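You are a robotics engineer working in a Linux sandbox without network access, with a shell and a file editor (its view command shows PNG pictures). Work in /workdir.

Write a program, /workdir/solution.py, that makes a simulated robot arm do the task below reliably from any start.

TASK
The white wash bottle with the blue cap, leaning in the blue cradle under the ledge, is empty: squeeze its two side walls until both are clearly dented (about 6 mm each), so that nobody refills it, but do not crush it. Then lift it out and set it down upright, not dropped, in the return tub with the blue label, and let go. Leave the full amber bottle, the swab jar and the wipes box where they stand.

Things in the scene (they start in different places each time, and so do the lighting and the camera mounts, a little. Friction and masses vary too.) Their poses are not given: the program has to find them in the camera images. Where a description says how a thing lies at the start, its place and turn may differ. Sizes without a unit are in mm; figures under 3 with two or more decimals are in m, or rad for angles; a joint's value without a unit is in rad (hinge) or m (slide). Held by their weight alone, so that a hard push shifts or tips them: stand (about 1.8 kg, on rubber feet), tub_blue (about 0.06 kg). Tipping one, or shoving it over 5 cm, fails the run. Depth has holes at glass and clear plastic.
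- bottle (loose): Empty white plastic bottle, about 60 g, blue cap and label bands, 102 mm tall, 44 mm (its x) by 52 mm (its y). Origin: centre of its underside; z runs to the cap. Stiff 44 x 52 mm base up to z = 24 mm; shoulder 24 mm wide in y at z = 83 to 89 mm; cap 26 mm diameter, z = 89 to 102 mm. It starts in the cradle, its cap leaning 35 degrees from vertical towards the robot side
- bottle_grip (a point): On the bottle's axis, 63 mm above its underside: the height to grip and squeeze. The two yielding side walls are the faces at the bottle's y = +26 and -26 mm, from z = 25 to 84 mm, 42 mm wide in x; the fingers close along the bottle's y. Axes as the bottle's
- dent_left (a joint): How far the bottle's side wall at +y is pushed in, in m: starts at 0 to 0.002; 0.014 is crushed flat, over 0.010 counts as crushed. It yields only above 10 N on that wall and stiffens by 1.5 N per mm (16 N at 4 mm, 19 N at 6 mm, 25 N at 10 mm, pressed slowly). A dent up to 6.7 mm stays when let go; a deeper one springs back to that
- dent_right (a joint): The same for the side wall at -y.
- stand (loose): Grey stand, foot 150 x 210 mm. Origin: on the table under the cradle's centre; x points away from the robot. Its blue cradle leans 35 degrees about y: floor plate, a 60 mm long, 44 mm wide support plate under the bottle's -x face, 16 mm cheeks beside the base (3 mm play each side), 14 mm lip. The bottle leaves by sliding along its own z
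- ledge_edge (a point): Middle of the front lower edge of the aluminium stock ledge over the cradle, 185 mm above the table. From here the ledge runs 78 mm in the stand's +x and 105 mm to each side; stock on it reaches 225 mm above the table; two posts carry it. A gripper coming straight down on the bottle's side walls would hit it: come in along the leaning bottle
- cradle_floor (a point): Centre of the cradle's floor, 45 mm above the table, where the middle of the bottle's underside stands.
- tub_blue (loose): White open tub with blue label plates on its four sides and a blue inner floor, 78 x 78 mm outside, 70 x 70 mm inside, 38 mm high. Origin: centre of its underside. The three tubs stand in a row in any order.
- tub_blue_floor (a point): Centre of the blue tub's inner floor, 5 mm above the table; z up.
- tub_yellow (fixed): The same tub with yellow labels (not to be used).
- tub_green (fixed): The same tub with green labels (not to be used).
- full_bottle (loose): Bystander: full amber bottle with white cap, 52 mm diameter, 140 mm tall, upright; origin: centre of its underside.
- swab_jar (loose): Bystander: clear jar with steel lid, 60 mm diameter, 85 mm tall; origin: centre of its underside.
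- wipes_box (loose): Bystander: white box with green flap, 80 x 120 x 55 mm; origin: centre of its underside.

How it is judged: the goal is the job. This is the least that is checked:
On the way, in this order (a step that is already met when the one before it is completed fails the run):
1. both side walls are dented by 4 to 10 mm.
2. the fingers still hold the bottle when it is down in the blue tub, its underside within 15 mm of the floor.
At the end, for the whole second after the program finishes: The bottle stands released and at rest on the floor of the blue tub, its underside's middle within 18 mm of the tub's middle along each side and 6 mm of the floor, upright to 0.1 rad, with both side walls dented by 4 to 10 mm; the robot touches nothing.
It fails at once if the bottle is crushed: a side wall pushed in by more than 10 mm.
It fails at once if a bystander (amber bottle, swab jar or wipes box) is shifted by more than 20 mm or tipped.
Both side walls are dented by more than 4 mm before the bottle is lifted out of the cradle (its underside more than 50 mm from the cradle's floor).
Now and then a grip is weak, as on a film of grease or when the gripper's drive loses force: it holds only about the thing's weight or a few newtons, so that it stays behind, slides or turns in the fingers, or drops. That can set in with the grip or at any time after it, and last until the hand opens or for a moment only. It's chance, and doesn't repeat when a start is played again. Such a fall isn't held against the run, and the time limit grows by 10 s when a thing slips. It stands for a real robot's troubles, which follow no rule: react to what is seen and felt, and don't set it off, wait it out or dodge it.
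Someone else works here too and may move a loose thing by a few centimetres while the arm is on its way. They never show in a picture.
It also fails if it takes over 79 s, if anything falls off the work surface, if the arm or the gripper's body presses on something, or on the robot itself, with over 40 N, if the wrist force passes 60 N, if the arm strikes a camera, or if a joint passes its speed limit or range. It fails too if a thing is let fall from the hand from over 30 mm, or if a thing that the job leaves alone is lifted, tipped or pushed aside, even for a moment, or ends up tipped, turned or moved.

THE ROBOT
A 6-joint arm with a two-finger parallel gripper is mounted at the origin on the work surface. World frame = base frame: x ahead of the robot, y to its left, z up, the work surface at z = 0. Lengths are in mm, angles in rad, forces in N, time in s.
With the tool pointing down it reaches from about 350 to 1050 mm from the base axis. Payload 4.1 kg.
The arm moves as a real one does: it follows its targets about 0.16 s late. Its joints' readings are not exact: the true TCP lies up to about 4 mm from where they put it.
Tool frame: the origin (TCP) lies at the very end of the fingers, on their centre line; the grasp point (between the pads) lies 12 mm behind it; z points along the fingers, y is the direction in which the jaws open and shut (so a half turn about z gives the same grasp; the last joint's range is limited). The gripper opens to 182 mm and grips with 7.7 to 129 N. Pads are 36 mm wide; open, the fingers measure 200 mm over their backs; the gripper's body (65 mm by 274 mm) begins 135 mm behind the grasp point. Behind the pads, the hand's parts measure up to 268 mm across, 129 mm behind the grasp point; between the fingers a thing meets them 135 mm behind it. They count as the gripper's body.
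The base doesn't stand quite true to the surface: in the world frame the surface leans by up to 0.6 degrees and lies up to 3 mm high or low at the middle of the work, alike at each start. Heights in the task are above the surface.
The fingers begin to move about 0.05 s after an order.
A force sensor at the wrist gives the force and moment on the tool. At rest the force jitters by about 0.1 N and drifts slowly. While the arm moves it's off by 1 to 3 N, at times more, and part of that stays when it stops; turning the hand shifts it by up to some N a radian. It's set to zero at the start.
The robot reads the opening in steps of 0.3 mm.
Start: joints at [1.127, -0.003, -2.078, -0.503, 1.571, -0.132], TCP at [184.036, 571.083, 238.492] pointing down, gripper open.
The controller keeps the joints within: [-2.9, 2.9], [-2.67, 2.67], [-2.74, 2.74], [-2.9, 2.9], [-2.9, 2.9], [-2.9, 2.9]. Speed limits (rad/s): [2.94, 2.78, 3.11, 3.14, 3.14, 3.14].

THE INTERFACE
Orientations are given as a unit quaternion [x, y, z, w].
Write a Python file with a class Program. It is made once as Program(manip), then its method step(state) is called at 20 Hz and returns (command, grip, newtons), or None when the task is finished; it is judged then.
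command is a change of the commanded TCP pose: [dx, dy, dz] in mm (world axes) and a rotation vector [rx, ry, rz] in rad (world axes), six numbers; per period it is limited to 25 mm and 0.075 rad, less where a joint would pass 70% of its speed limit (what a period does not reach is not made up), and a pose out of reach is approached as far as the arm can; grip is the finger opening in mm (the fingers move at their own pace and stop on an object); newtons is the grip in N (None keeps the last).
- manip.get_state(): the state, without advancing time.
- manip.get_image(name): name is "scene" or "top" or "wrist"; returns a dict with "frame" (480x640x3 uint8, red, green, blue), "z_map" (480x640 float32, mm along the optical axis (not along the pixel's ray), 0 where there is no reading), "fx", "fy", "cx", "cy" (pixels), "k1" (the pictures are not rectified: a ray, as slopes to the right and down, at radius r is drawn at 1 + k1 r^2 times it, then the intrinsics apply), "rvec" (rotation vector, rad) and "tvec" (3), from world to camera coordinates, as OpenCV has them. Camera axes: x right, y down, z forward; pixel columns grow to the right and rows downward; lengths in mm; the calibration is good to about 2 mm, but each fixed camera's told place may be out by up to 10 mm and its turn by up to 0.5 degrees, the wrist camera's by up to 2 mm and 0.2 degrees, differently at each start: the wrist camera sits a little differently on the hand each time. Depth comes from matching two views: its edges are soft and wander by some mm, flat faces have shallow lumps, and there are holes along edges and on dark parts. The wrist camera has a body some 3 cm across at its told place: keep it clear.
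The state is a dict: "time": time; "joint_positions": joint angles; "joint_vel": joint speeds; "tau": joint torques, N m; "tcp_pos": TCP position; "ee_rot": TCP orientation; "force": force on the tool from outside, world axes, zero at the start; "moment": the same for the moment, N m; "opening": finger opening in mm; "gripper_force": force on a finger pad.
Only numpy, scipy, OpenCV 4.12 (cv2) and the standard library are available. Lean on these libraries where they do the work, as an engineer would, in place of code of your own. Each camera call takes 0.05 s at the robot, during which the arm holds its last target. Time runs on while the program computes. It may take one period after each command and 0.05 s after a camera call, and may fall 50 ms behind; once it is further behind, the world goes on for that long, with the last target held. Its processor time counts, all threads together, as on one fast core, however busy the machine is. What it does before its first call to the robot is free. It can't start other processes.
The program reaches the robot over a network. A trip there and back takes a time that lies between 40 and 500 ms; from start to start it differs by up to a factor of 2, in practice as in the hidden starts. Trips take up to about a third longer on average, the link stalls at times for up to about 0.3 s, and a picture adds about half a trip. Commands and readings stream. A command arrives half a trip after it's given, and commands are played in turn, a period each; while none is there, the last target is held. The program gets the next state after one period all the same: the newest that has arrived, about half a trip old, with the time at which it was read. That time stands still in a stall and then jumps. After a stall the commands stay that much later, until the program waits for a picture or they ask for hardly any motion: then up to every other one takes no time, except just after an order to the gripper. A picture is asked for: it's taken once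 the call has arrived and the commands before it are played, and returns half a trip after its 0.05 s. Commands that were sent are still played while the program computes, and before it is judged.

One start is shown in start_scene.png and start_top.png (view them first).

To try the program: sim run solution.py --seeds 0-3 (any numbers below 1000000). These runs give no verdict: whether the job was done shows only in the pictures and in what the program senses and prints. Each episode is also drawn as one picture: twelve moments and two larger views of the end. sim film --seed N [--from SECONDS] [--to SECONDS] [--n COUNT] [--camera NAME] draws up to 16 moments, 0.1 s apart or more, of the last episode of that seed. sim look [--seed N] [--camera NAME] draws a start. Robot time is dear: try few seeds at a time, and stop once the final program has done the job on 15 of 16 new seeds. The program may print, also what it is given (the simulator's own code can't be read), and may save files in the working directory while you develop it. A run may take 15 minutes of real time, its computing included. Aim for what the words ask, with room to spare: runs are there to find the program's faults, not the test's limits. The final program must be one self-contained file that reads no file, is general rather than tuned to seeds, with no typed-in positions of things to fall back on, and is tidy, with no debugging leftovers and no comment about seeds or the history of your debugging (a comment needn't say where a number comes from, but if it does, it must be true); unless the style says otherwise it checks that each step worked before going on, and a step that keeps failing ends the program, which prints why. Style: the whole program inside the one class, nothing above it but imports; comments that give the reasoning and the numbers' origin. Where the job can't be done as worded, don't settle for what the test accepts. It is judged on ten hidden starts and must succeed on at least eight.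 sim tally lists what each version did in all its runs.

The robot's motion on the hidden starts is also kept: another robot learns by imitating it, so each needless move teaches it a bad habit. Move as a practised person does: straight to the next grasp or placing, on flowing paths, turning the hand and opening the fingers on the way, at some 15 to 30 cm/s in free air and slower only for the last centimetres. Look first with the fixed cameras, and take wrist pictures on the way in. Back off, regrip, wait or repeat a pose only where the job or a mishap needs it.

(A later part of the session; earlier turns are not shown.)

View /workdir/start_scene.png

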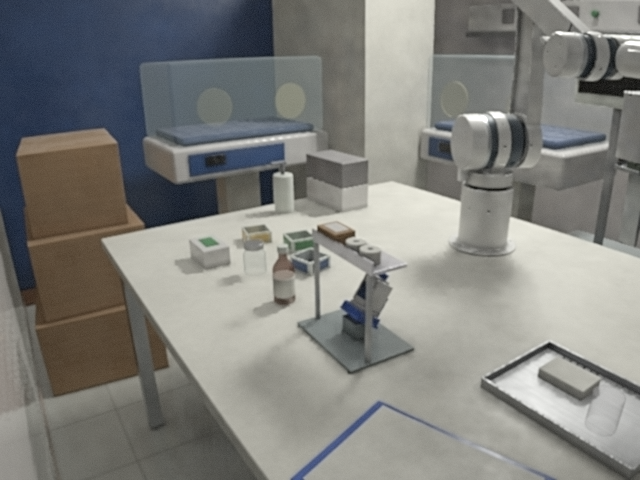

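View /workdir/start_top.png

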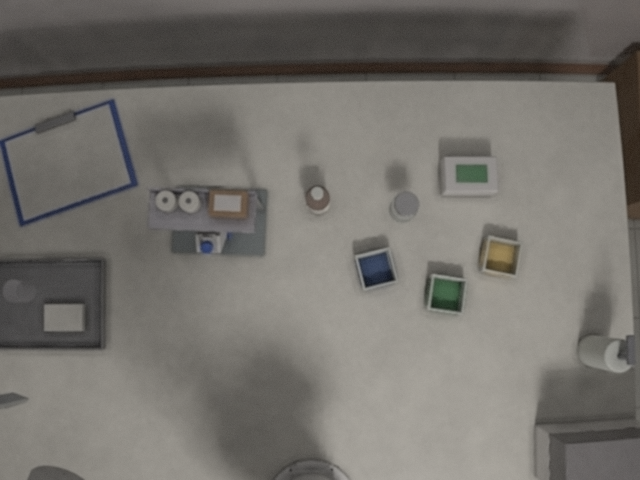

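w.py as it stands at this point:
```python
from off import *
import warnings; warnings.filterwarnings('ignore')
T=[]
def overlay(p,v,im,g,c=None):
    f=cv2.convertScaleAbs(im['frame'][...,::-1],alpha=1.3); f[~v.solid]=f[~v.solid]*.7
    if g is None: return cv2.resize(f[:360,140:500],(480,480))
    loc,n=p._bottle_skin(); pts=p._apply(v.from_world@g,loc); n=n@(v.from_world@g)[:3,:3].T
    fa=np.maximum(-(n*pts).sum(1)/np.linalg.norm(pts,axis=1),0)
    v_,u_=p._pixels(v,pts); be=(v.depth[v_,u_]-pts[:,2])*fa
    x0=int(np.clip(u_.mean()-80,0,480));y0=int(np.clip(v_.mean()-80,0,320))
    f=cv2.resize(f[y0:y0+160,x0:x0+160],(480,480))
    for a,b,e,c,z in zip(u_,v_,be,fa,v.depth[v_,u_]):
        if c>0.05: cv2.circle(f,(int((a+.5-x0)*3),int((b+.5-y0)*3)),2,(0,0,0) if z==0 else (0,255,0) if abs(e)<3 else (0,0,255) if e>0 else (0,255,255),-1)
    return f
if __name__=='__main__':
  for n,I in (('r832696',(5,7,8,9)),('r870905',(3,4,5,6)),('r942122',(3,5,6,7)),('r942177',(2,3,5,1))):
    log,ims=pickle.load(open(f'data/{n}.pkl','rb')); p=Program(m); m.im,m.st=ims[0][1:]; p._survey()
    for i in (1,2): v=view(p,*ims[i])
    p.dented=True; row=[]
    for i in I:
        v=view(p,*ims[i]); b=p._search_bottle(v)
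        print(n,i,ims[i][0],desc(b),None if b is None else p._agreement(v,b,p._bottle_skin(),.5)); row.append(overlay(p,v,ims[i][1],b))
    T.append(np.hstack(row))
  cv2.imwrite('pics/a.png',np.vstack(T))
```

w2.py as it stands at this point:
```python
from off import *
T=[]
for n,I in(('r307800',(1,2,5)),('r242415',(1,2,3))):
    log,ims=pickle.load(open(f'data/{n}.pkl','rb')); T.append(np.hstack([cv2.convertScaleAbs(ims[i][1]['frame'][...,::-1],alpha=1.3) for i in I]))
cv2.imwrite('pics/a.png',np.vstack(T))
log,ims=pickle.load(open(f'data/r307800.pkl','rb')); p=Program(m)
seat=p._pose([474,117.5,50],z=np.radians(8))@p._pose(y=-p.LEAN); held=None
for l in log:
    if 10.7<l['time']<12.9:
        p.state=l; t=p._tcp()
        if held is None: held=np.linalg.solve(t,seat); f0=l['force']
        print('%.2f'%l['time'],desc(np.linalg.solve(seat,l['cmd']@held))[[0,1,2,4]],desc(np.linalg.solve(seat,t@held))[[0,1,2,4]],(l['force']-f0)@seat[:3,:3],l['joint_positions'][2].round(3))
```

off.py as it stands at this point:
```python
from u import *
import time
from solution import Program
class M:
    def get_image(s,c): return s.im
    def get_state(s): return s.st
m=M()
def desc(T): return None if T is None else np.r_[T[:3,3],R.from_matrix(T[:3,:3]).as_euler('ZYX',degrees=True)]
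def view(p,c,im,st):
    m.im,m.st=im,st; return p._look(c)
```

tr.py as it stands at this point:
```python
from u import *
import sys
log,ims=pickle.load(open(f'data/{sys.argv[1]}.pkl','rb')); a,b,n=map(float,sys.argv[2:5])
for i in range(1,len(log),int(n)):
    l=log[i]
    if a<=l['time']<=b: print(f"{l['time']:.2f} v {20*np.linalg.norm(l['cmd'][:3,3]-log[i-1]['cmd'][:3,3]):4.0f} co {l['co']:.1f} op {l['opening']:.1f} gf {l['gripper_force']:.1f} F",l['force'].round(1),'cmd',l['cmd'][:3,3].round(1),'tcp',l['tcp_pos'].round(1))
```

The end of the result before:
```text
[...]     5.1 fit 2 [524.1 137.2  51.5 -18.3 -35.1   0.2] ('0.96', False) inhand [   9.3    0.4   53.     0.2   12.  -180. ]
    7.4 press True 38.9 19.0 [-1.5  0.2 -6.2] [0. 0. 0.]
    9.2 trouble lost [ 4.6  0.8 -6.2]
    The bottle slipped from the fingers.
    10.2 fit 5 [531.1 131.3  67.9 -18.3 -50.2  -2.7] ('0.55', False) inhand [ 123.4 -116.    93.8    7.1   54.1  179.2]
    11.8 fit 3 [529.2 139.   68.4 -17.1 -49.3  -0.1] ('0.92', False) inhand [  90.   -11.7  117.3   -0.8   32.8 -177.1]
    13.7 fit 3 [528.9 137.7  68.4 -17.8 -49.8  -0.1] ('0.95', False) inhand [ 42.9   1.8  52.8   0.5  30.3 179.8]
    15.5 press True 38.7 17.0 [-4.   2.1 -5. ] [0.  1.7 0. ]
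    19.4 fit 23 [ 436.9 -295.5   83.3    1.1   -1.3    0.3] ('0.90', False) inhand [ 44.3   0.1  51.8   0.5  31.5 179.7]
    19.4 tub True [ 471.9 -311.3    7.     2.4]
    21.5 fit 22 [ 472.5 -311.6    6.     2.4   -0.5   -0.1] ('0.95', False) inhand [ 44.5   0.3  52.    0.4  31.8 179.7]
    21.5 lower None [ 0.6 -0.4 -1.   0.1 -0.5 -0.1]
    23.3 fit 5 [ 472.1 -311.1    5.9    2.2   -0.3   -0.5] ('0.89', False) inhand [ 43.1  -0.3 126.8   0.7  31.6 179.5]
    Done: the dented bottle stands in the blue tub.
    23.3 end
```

```bash
cd /workdir; cat > w2.py <<'E'
from w import *
import time
row=[]
for n in('r367839','r382644','r264996','r294540'):
    log,ims=pickle.load(open(f'data/{n}.pkl','rb')); p=Program(m); m.im,m.st=ims[0][1:]; p._survey()
    v=view(p,*ims[1]); p._update_stand(v); b=p._find_bottle(v,[p._seat()]); pl=p._plan_grasp(v,b)
    v2=view(p,*ims[2]); b2=p._find_bottle(v2,[pl.bottle],.05); h=np.linalg.solve(v2.tcp,b2); p.dented=True
    v=view(p,*ims[3]); print(n,desc(h))
    f=p._fit_bottle
    def g(view,guess,st):
        r=f(view,guess,st); r2=f(view,r,st);r3=f(view,r2,st); print('  ',desc(np.linalg.solve(v.tcp,guess)),*[(desc(np.linalg.solve(v.tcp,x))[[0,1,2,4]],round(p._agreement(view,x,p._bottle_skin(),.2),2)) for x in(r,r2,r3)]); return r
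    p._fit_bottle=g; h2=p._find_held(v,h); row.append(overlay(p,v,ims[3][1],v.tcp@h2))
cv2.imwrite('pics/a.png',np.hstack(row))
E
python3 w2.py
```

View /workdir/pics/a.png

```text
r367839 [ 35.15   0.6   56.26   0.01  25.95 179.78]
   [ 15.68   0.25  59.07   0.01  13.95 179.78] (array([31.7 , -0.91, 54.8 , 24.38]), np.float64(0.58)) (array([31.72, -1.79, 54.85, 24.39]), np.float64(0.62)) (array([31.7 , -2.53, 54.88, 24.37]), np.float64(0.74))
   [  3.01   0.25  64.72   0.01   0.95 179.78] (array([31.55, -0.88, 54.92, 24.14]), np.float64(0.56)) (array([31.72, -1.78, 54.84, 24.39]), np.float64(0.62)) (array([31.7 , -2.53, 54.88, 24.36]), np.float64(0.73))
   [ 20.19   0.25  62.08   0.01  13.95 179.78] (array([31.65, -0.79, 54.85, 24.31]), np.float64(0.57)) (array([31.71, -1.71, 54.85, 24.38]), np.float64(0.62)) (array([31.7 , -2.47, 54.88, 24.37]), np.float64(0.74))
r382644 [ 41.23  -3.28  50.89  -0.61  29.56 179.89]
   [ 41.23  -0.21  50.89  -0.61  29.56 179.89] (array([42.98, -0.74, 49.71, 29.76]), np.float64(0.8)) (array([43.04, -1.14, 49.73, 29.84]), np.float64(0.82)) (array([43.03, -1.46, 49.72, 29.85]), np.float64(0.82))
   [  27.26   -0.21   58.08   -0.55   17.56 -179.98] (array([43.  , -0.8 , 49.69, 29.8 ]), np.float64(0.8)) (array([43.01, -1.19, 49.73, 29.81]), np.float64(0.81)) (array([43.02, -1.51, 49.73, 29.83]), np.float64(0.82))
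r264996 [  38.91    0.33   55.44    0.01   28.2  -179.98]
   [  40.33   -0.02   52.99    0.01   28.2  -179.98] (array([39.19, -0.2 , 54.97, 27.65]), np.float64(0.87)) (array([39.2 , -0.32, 54.98, 27.67]), np.float64(0.89)) (array([39.2 , -0.39, 54.97, 27.68]), np.float64(0.9))
r294540 [  38.15   -0.72   56.1    -0.12   27.94 -179.56]
   [  38.15   -0.55   56.1    -0.12   27.94 -179.56] (array([39.81, -0.78, 54.89, 28.19]), np.float64(0.88)) (array([39.81, -0.91, 54.9 , 28.19]), np.float64(0.87)) (array([39.79, -1.01, 54.9 , 28.15]), np.float64(0.86))
```

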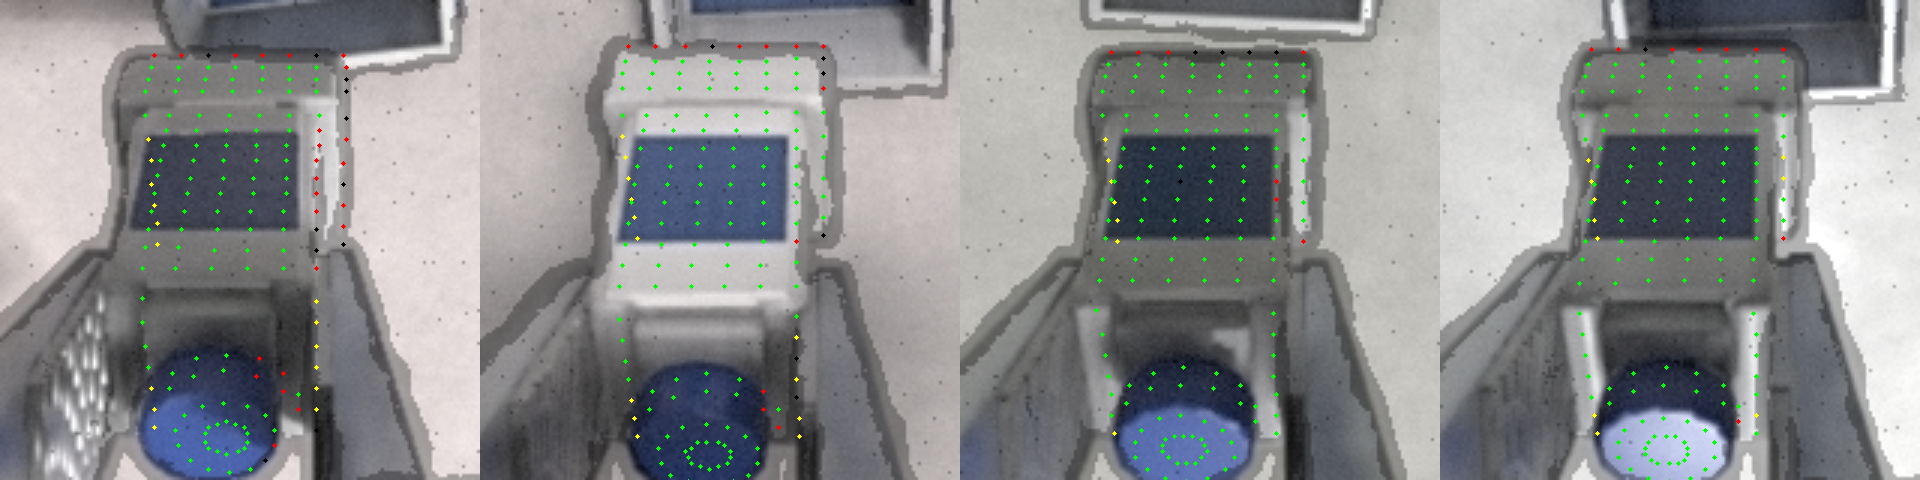

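```bash
cd /workdir; cat > w2.py <<'E'
from off import *
for n in('r367839','r242415','r382644','r264996','r294540'):
    log,ims=pickle.load(open(f'data/{n}.pkl','rb')); p=Program(m)
    for c,im,st in ims[1:]:
        Rc=cv2.Rodrigues(im['rvec'])[0];pc=-Rc.T@im['tvec']; Q=R.from_quat(st['ee_rot'])
        print(n,c,'%.2f'%st['time'],Q.inv().apply(pc-st['tcp_pos']),(Q.inv()*R.from_matrix(Rc.T)).as_euler('zyx',degrees=True),abs(st['joint_vel']).max().round(3))
E
python3 w2.py; python3 tr.py r367839 10.2 13.2 1;  python3 tr.py r382644 11.3 12.6 1
```

```text
r367839 wrist 3.12 [  79.45   17.21 -247.33] [ 89.77 -12.6   -0.28] 0.036
r367839 wrist 5.08 [  79.88   19.72 -243.86] [ 90.02 -12.7    0.01] 0.004
r367839 wrist 10.99 [  77.36   14.92 -245.09] [ 89.95 -12.77  -0.02] 0.013
r367839 wrist 14.60 [  79.83   19.46 -241.27] [ 89.98 -12.68  -0.04] 0.013
r242415 wrist 3.12 [  79.48   17.32 -247.22] [ 89.79 -12.61  -0.27] 0.034
r242415 wrist 5.10 [  79.87   19.72 -243.86] [ 90.02 -12.7    0.01] 0.004
r242415 wrist 10.95 [  76.74   13.45 -246.24] [ 89.92 -12.7   -0.07] 0.013
r242415 wrist 13.33 [  79.91   19.42 -243.  ] [ 90.   -12.75   0.02] 0.001
r242415 wrist 14.88 [  81.87   21.99 -249.35] [ 90.25 -12.36  -0.25] 0.013
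r242415 wrist 18.85 [  79.98   19.76 -243.97] [ 90.02 -12.68  -0.01] 0.002
r242415 wrist 20.59 [  79.64   20.39 -240.44] [ 90.07 -12.62  -0.02] 0.058
r382644 wrist 3.08 [  79.33   16.9  -247.58] [ 89.78 -12.58  -0.29] 0.028
r382644 wrist 4.98 [  79.95   20.72 -243.81] [ 90.13 -12.7    0.03] 0.015
r382644 wrist 10.38 [  79.1    14.79 -246.79] [ 89.85 -12.63  -0.15] 0.032
r382644 wrist 13.59 [  79.86   19.61 -241.5 ] [ 89.98 -12.64  -0.1 ] 0.037
r264996 wrist 2.87 [  79.2    16.81 -248.2 ] [ 89.52 -12.48  -0.22] 0.041
r264996 wrist 4.92 [  79.83   19.8  -243.81] [ 90.03 -12.7   -0.02] 0.003
r264996 wrist 10.62 [  77.58   14.95 -247.  ] [ 90.05 -12.51   0.13] 0.032
r264996 wrist 14.16 [  79.86   19.7  -240.11] [ 90.02 -12.62  -0.04] 0.048
r294540 wrist 3.16 [  80.     15.54 -248.6 ] [ 89.72 -12.62  -0.4 ] 0.04
r294540 wrist 5.18 [  79.9    19.73 -243.84] [ 90.01 -12.7    0.01] 0.002
r294540 wrist 10.46 [  77.76   13.12 -248.19] [ 89.68 -12.52  -0.27] 0.042
r294540 wrist 14.07 [  79.9    20.06 -240.44] [ 90.03 -12.58  -0.1 ] 0.039
10.22 v   81 co 35.7 op 38.7 gf 17.0 F [ 0.7 -2.2 -1. ] cmd [ 539.1 -258.6  149.2] tcp [ 491.5 -158.5  180. ]
10.27 v   55 co 35.7 op 38.7 gf 17.0 F [-0.8 -1.5 -0.3] cmd [ 539.8 -260.5  147.4] tcp [ 497.  -168.4  179.7]
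10.30 v   29 co 35.7 op 38.7 gf 17.0 F [ 1.4 -1.  -0.9] cmd [ 540.2 -261.6  146.5] tcp [ 501.4 -176.5  179.2]
10.35 v   15 co 35.7 op 38.7 gf 17.0 F [ 0.2 -1.8 -0.5] cmd [ 540.4 -262.1  146. ] tcp [ 508.2 -188.8  178. ]
10.38 v    1 co 35.7 op 38.7 gf 17.0 F [ 0.3 -1.6 -0.4] cmd [ 540.4 -262.2  146. ] tcp [ 511.5 -194.9  177.2]
10.43 v    7 co 35.7 op 38.7 gf 17.0 F [ 0.5 -1.5 -0.9] cmd [ 540.7 -262.3  145.8] tcp [ 517.9 -206.8  175. ]
11.14 v   24 co 35.7 op 38.7 gf 17.0 F [-0.8 -1.8 -0.9] cmd [ 541.6 -262.6  145. ] tcp [ 540.4 -261.1  147.6]
11.20 v   54 co 35.7 op 38.7 gf 17.0 F [-0.6 -1.9 -0.8] cmd [ 543.5 -263.4  143.4] tcp [ 540.4 -261.3  147.4]
11.25 v   88 co 35.7 op 38.7 gf 17.0 F [-0.7 -2.  -1.1] cmd [ 546.8 -264.7  140.7] tcp [ 540.4 -261.4  147.2]
11.30 v  128 co 35.7 op 38.7 gf 17.0 F [-1.  -1.8 -0.7] cmd [ 551.4 -266.4  136.6] tcp [ 540.4 -261.5  147.1]
11.31 v  153 co 35.7 op 38.7 gf 17.0 F [-0.7 -1.7 -0.8] cmd [ 556.5 -268.5  131.4] tcp [ 540.4 -261.5  147. ]
11.36 v  148 co 35.7 op 38.7 gf 17.0 F [-1.  -1.9 -0.7] cmd [ 561.  -270.2  125.7] tcp [ 540.5 -261.5  146.9]
11.45 v  125 co 35.7 op 38.7 gf 17.0 F [-1.2 -1.7 -0.9] cmd [ 563.7 -271.3  120.2] tcp [ 540.6 -261.7  146.8]
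11.50 v  114 co 35.7 op 38.7 gf 17.0 F [-1.  -1.6 -0.4] cmd [ 564.5 -271.6  114.6] tcp [ 541.  -262.1  146.6]
11.53 v  119 co 35.7 op 38.7 gf 17.0 F [-0.9 -1.9 -0.6] cmd [ 564.5 -271.6  108.7] tcp [ 541.5 -262.5  146.4]
11.57 v  122 co 35.7 op 38.7 gf 17.0 F [-1.1 -2.   0.6] cmd [ 564.5 -271.6  102.5] tcp [ 542.6 -263.5  145.8]
11.62 v  112 co 35.7 op 38.7 gf 17.0 F [-1.8 -1.   0.2] cmd [ 564.5 -271.6   97. ] tcp [ 544.5 -265.4  144.8]
11.70 v   96 co 35.7 op 38.7 gf 17.0 F [-2.5 -2.2  0.3] cmd [ 564.5 -271.6   92.1] tcp [ 549.4 -270.   141.7]
11.75 v   84 co 35.7 op 38.7 gf 17.0 F [-1.6 -2.2 -0.9] cmd [ 564.5 -271.6   87.9] tcp [ 553.6 -273.7  138.5]
11.79 v   73 co 35.7 op 38.7 gf 17.0 F [-0.8 -1.6 -1.8] cmd [ 564.5 -271.6   84.3] tcp [ 557.5 -276.3  135.2]
11.82 v   63 co 35.7 op 38.7 gf 17.0 F [-1.2 -2.1 -1.6] cmd [ 564.5 -271.6   81.1] tcp [ 559.8 -277.5  133.1]
11.87 v   54 co 35.7 op 38.7 gf 17.0 F [ 1.1 -1.8 -0.1] cmd [ 564.5 -271.6   78.4] tcp [ 563.9 -279.3  128.6]
11.95 v   46 co 35.7 op 38.7 gf 17.0 F [-0.2 -2.4 -0.8] cmd [ 564.5 -271.6   76.1] tcp [ 567.1 -280.4  119.4]
11.99 v   40 co 35.7 op 38.7 gf 17.0 F [-0.5 -1.7 -0.8] cmd [ 564.5 -271.6   74.1] tcp [ 567.4 -280.3  114.2]
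12.04 v   34 co 35.7 op 38.7 gf 17.0 F [-1.5 -2.5 -0.7] cmd [ 564.5 -271.6   72.4] tcp [ 567.  -279.4  107.7]
12.09 v   29 co 35.7 op 38.7 gf 17.0 F [-1.  -2.4 -1.3] cmd [ 564.5 -271.6   70.9] tcp [ 566.1 -277.8  101.1]
12.12 v   25 co 35.7 op 38.7 gf 17.0 F [-0.4 -1.8 -1.5] cmd [ 564.5 -271.6   69.6] tcp [ 565.5 -276.7   97.1]
12.18 v   22 co 35.7 op 38.7 gf 17.0 F [-0.9 -1.4 -2.6] cmd [ 564.5 -271.6   68.5] tcp [ 564.9 -275.1   91.8]
12.23 v   19 co 35.7 op 38.7 gf 17.0 F [-0.8 -1.  -1.3] cmd [ 564.5 -271.6   67.6] tcp [ 564.7 -273.8   86.8]
12.28 v   15 co 35.7 op 38.7 gf 17.0 F [-0.1 -1.7 -0.8] cmd [ 564.5 -271.6   66.9] tcp [ 564.8 -273.    83.5]
12.33 v   11 co 35.7 op 38.7 gf 17.0 F [-0.7 -1.  -0.2] cmd [ 564.5 -271.6   66.3] tcp [ 565.  -272.4   80.7]
12.38 v    6 co 35.7 op 38.7 gf 17.0 F [-1.1 -2.1 -0.6] cmd [ 564.5 -271.6   66. ] tcp [ 565.1 -272.1   78.7]
12.43 v    3 co 35.7 op 38.7 gf 17.0 F [-1.1 -2.  -0.6] cmd [ 564.5 -271.6   65.8] tcp [ 565.2 -271.8   76.5]
12.51 v    1 co 35.7 op 38.7 gf 17.0 F [-0.7 -1.7 -1.1] cmd [ 564.5 -271.6   65.8] tcp [ 565.1 -271.4   73.5]
12.53 v    0 co 35.7 op 38.7 gf 17.0 F [-0.5 -1.7 -1. ] cmd [ 564.5 -271.6   65.8] tcp [ 565.1 -271.4   72.7]
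12.58 v    0 co 35.7 op 38.7 gf 17.0 F [-0.8 -1.7 -0.6] cmd [ 564.5 -271.6   65.8] tcp [ 565.1 -271.3   71.3]
12.64 v   86 co 35.7 op 38.7 gf 17.0 F [ 0.3  1.9 13.4] cmd [ 565.2 -271.3   70. ] tcp [ 565.2 -271.3   70. ]
12.70 v    0 co 60.7 op 38.7 gf 17.1 F [-0.2  0.7 13. ] cmd [ 565.2 -271.3   70. ] tcp [ 565.9 -271.8   69.7]
12.75 v    0 co 60.7 op 38.7 gf 17.1 F [-2.8  2.5 18.8] cmd [ 565.2 -271.3   70. ] tcp [ 566.2 -272.1   69.5]
12.76 v    0 co 60.7 op 38.4 gf 17.1 F [-3.1  3.6 19.5] cmd [ 565.2 -271.3   70. ] tcp [ 566.3 -272.1   69.5]
12.79 v    0 co 60.7 op 38.1 gf 17.2 F [-4.3  3.3 22.7] cmd [ 565.2 -271.3   70. ] tcp [ 566.3 -272.3   69.4]
12.91 v    0 co 60.7 op 37.9 gf 17.2 F [-5.2  2.2 22.5] cmd [ 565.2 -271.3   70. ] tcp [ 566.6 -272.6   69.3]
12.94 v    0 co 60.7 op 37.9 gf 17.1 F [-5.6  2.5 23.5] cmd [ 565.2 -271.3   70. ] tcp [ 566.6 -272.6   69.3]
12.99 v    0 co 60.7 op 37.9 gf 17.1 F [-5.8  2.5 23.7] cmd [ 565.2 -271.3   70. ] tcp [ 566.6 -272.6   69.3]
13.02 v    0 co 60.7 op 38.9 gf 4.2 F [-1.6 -0.4 10. ] cmd [ 565.2 -271.3   70. ] tcp [ 566.6 -272.6   69.2]
13.07 v    0 co 60.7 op 46.3 gf 0.0 F [-0.3 -1.9  1.7] cmd [ 565.2 -271.3   70. ] tcp [ 566.4 -272.4   69.1]
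13.14 v    6 co 60.7 op 57.3 gf 0.0 F [-0.8 -1.6 -0.2] cmd [ 565.3 -271.2   70.3] tcp [ 566.2 -272.3   68.9]
13.20 v   23 co 60.7 op 59.7 gf 0.0 F [-0.7 -2.  -0.1] cmd [ 565.8 -271.2   71.4] tcp [ 566.1 -272.3   68.8]
11.31 v   40 co 35.4 op 38.7 gf 17.0 F [-1.1 -4.3 -1.5] cmd [ 363.8 -274.4   78.2] tcp [ 368.2 -280.8  109.4]
11.37 v   34 co 35.4 op 38.7 gf 17.0 F [-1.  -4.4 -1.7] cmd [ 363.8 -274.4   76.5] tcp [ 367.9 -280.4  103.1]
11.42 v   29 co 35.4 op 38.7 gf 17.0 F [-0.9 -4.2 -1.5] cmd [ 363.8 -274.4   75. ] tcp [ 366.9 -279.3   97.8]
11.47 v   25 co 35.4 op 38.7 gf 17.0 F [-1.1 -3.3 -1.5] cmd [ 363.8 -274.4   73.7] tcp [ 365.9 -278.    93. ]
11.52 v   22 co 35.4 op 38.7 gf 17.0 F [-0.9 -4.3 -1.8] cmd [ 363.8 -274.4   72.7] tcp [ 365.1 -276.9   88.9]
11.57 v   19 co 35.4 op 38.7 gf 17.0 F [-0.8 -3.9 -1.7] cmd [ 363.8 -274.4   71.7] tcp [ 364.7 -276.    85.6]
11.62 v   15 co 35.4 op 38.7 gf 17.0 F [-0.7 -3.9 -2. ] cmd [ 363.8 -274.4   71. ] tcp [ 364.5 -275.5   82.9]
11.64 v   11 co 35.4 op 38.7 gf 17.0 F [-1.  -3.7 -1.5] cmd [ 363.8 -274.4   70.4] tcp [ 364.5 -275.3   81.7]
11.72 v    6 co 35.4 op 38.7 gf 17.0 F [-1.7 -4.1 -1.4] cmd [ 363.8 -274.4   70.1] tcp [ 364.5 -274.8   78.5]
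11.77 v    3 co 35.4 op 38.7 gf 17.0 F [-1.5 -3.6 -2.1] cmd [ 363.8 -274.4   70. ] tcp [ 364.5 -274.6   77.1]
11.82 v    1 co 35.4 op 38.7 gf 17.0 F [-1.1 -3.7 -1.4] cmd [ 363.8 -274.4   69.9] tcp [ 364.5 -274.5   75.7]
11.85 v    0 co 35.4 op 38.7 gf 17.0 F [-1.1 -3.5 -1.5] cmd [ 363.8 -274.4   69.9] tcp [ 364.5 -274.4   74.9]
11.92 v    0 co 35.4 op 38.7 gf 17.1 F [-0.8 -1.8  2.4] cmd [ 363.8 -274.4   69.9] tcp [ 364.4 -274.3   73.4]
11.95 v   65 co 35.4 op 38.7 gf 16.9 F [-1.8  2.3 21.7] cmd [ 364.6 -274.5   73.1] tcp [ 364.6 -274.5   73.1]
11.98 v    0 co 60.1 op 38.1 gf 17.2 F [-2.9  1.6 23.9] cmd [ 364.6 -274.5   73.1] tcp [ 364.8 -275.1   73. ]
12.06 v    0 co 60.1 op 37.9 gf 17.2 F [-3.7  1.2 24. ] cmd [ 364.6 -274.5   73.1] tcp [ 365.1 -275.8   72.9]
12.12 v    0 co 60.1 op 37.9 gf 17.2 F [-3.5  0.5 23.2] cmd [ 364.6 -274.5   73.1] tcp [ 365.3 -275.9   72.9]
12.16 v    0 co 60.1 op 37.9 gf 17.2 F [-5.4  1.1 26.6] cmd [ 364.6 -274.5   73.1] tcp [ 365.3 -276.    72.8]
12.20 v    0 co 60.1 op 37.9 gf 17.1 F [-5.   0.5 23.9] cmd [ 364.6 -274.5   73.1] tcp [ 365.4 -276.    72.8]
12.26 v    0 co 60.1 op 38.1 gf 12.9 F [-4.5 -0.3 20.5] cmd [ 364.6 -274.5   73.1] tcp [ 365.4 -276.    72.8]
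12.31 v    0 co 60.1 op 44.7 gf 0.0 F [-0.4 -4.3  0.6] cmd [ 364.6 -274.5   73.1] tcp [ 365.3 -275.8   72.6]
12.37 v    6 co 60.1 op 55.0 gf 0.0 F [-1.1 -3.8 -0.1] cmd [ 364.8 -274.5   73.3] tcp [ 365.2 -275.7   72.5]
12.42 v   23 co 60.1 op 58.4 gf 0.0 F [-1.  -3.7 -0.7] cmd [ 365.3 -274.5   74.3] tcp [ 365.1 -275.7   72.5]
12.47 v   52 co 60.1 op 59.4 gf 0.0 F [-1.  -3.7 -0.9] cmd [ 366.6 -274.4   76.6] tcp [ 365.1 -275.7   72.5]
12.52 v   79 co 60.1 op 60.0 gf 0.0 F [-1.2 -3.5 -0.8] cmd [ 368.6 -274.3   80. ] tcp [ 365.1 -275.7   72.5]
12.57 v   97 co 60.1 op 60.0 gf 0.0 F [-1.1 -3.6 -1.1] cmd [ 371.  -274.2   84.2] tcp [ 365.1 -275.7   72.5]
12.60 v  108 co 60.1 op 60.2 gf 0.0 F [-1.5 -3.4 -1.1] cmd [ 373.6 -274.    88.9] tcp [ 365.1 -275.7   72.6]
```

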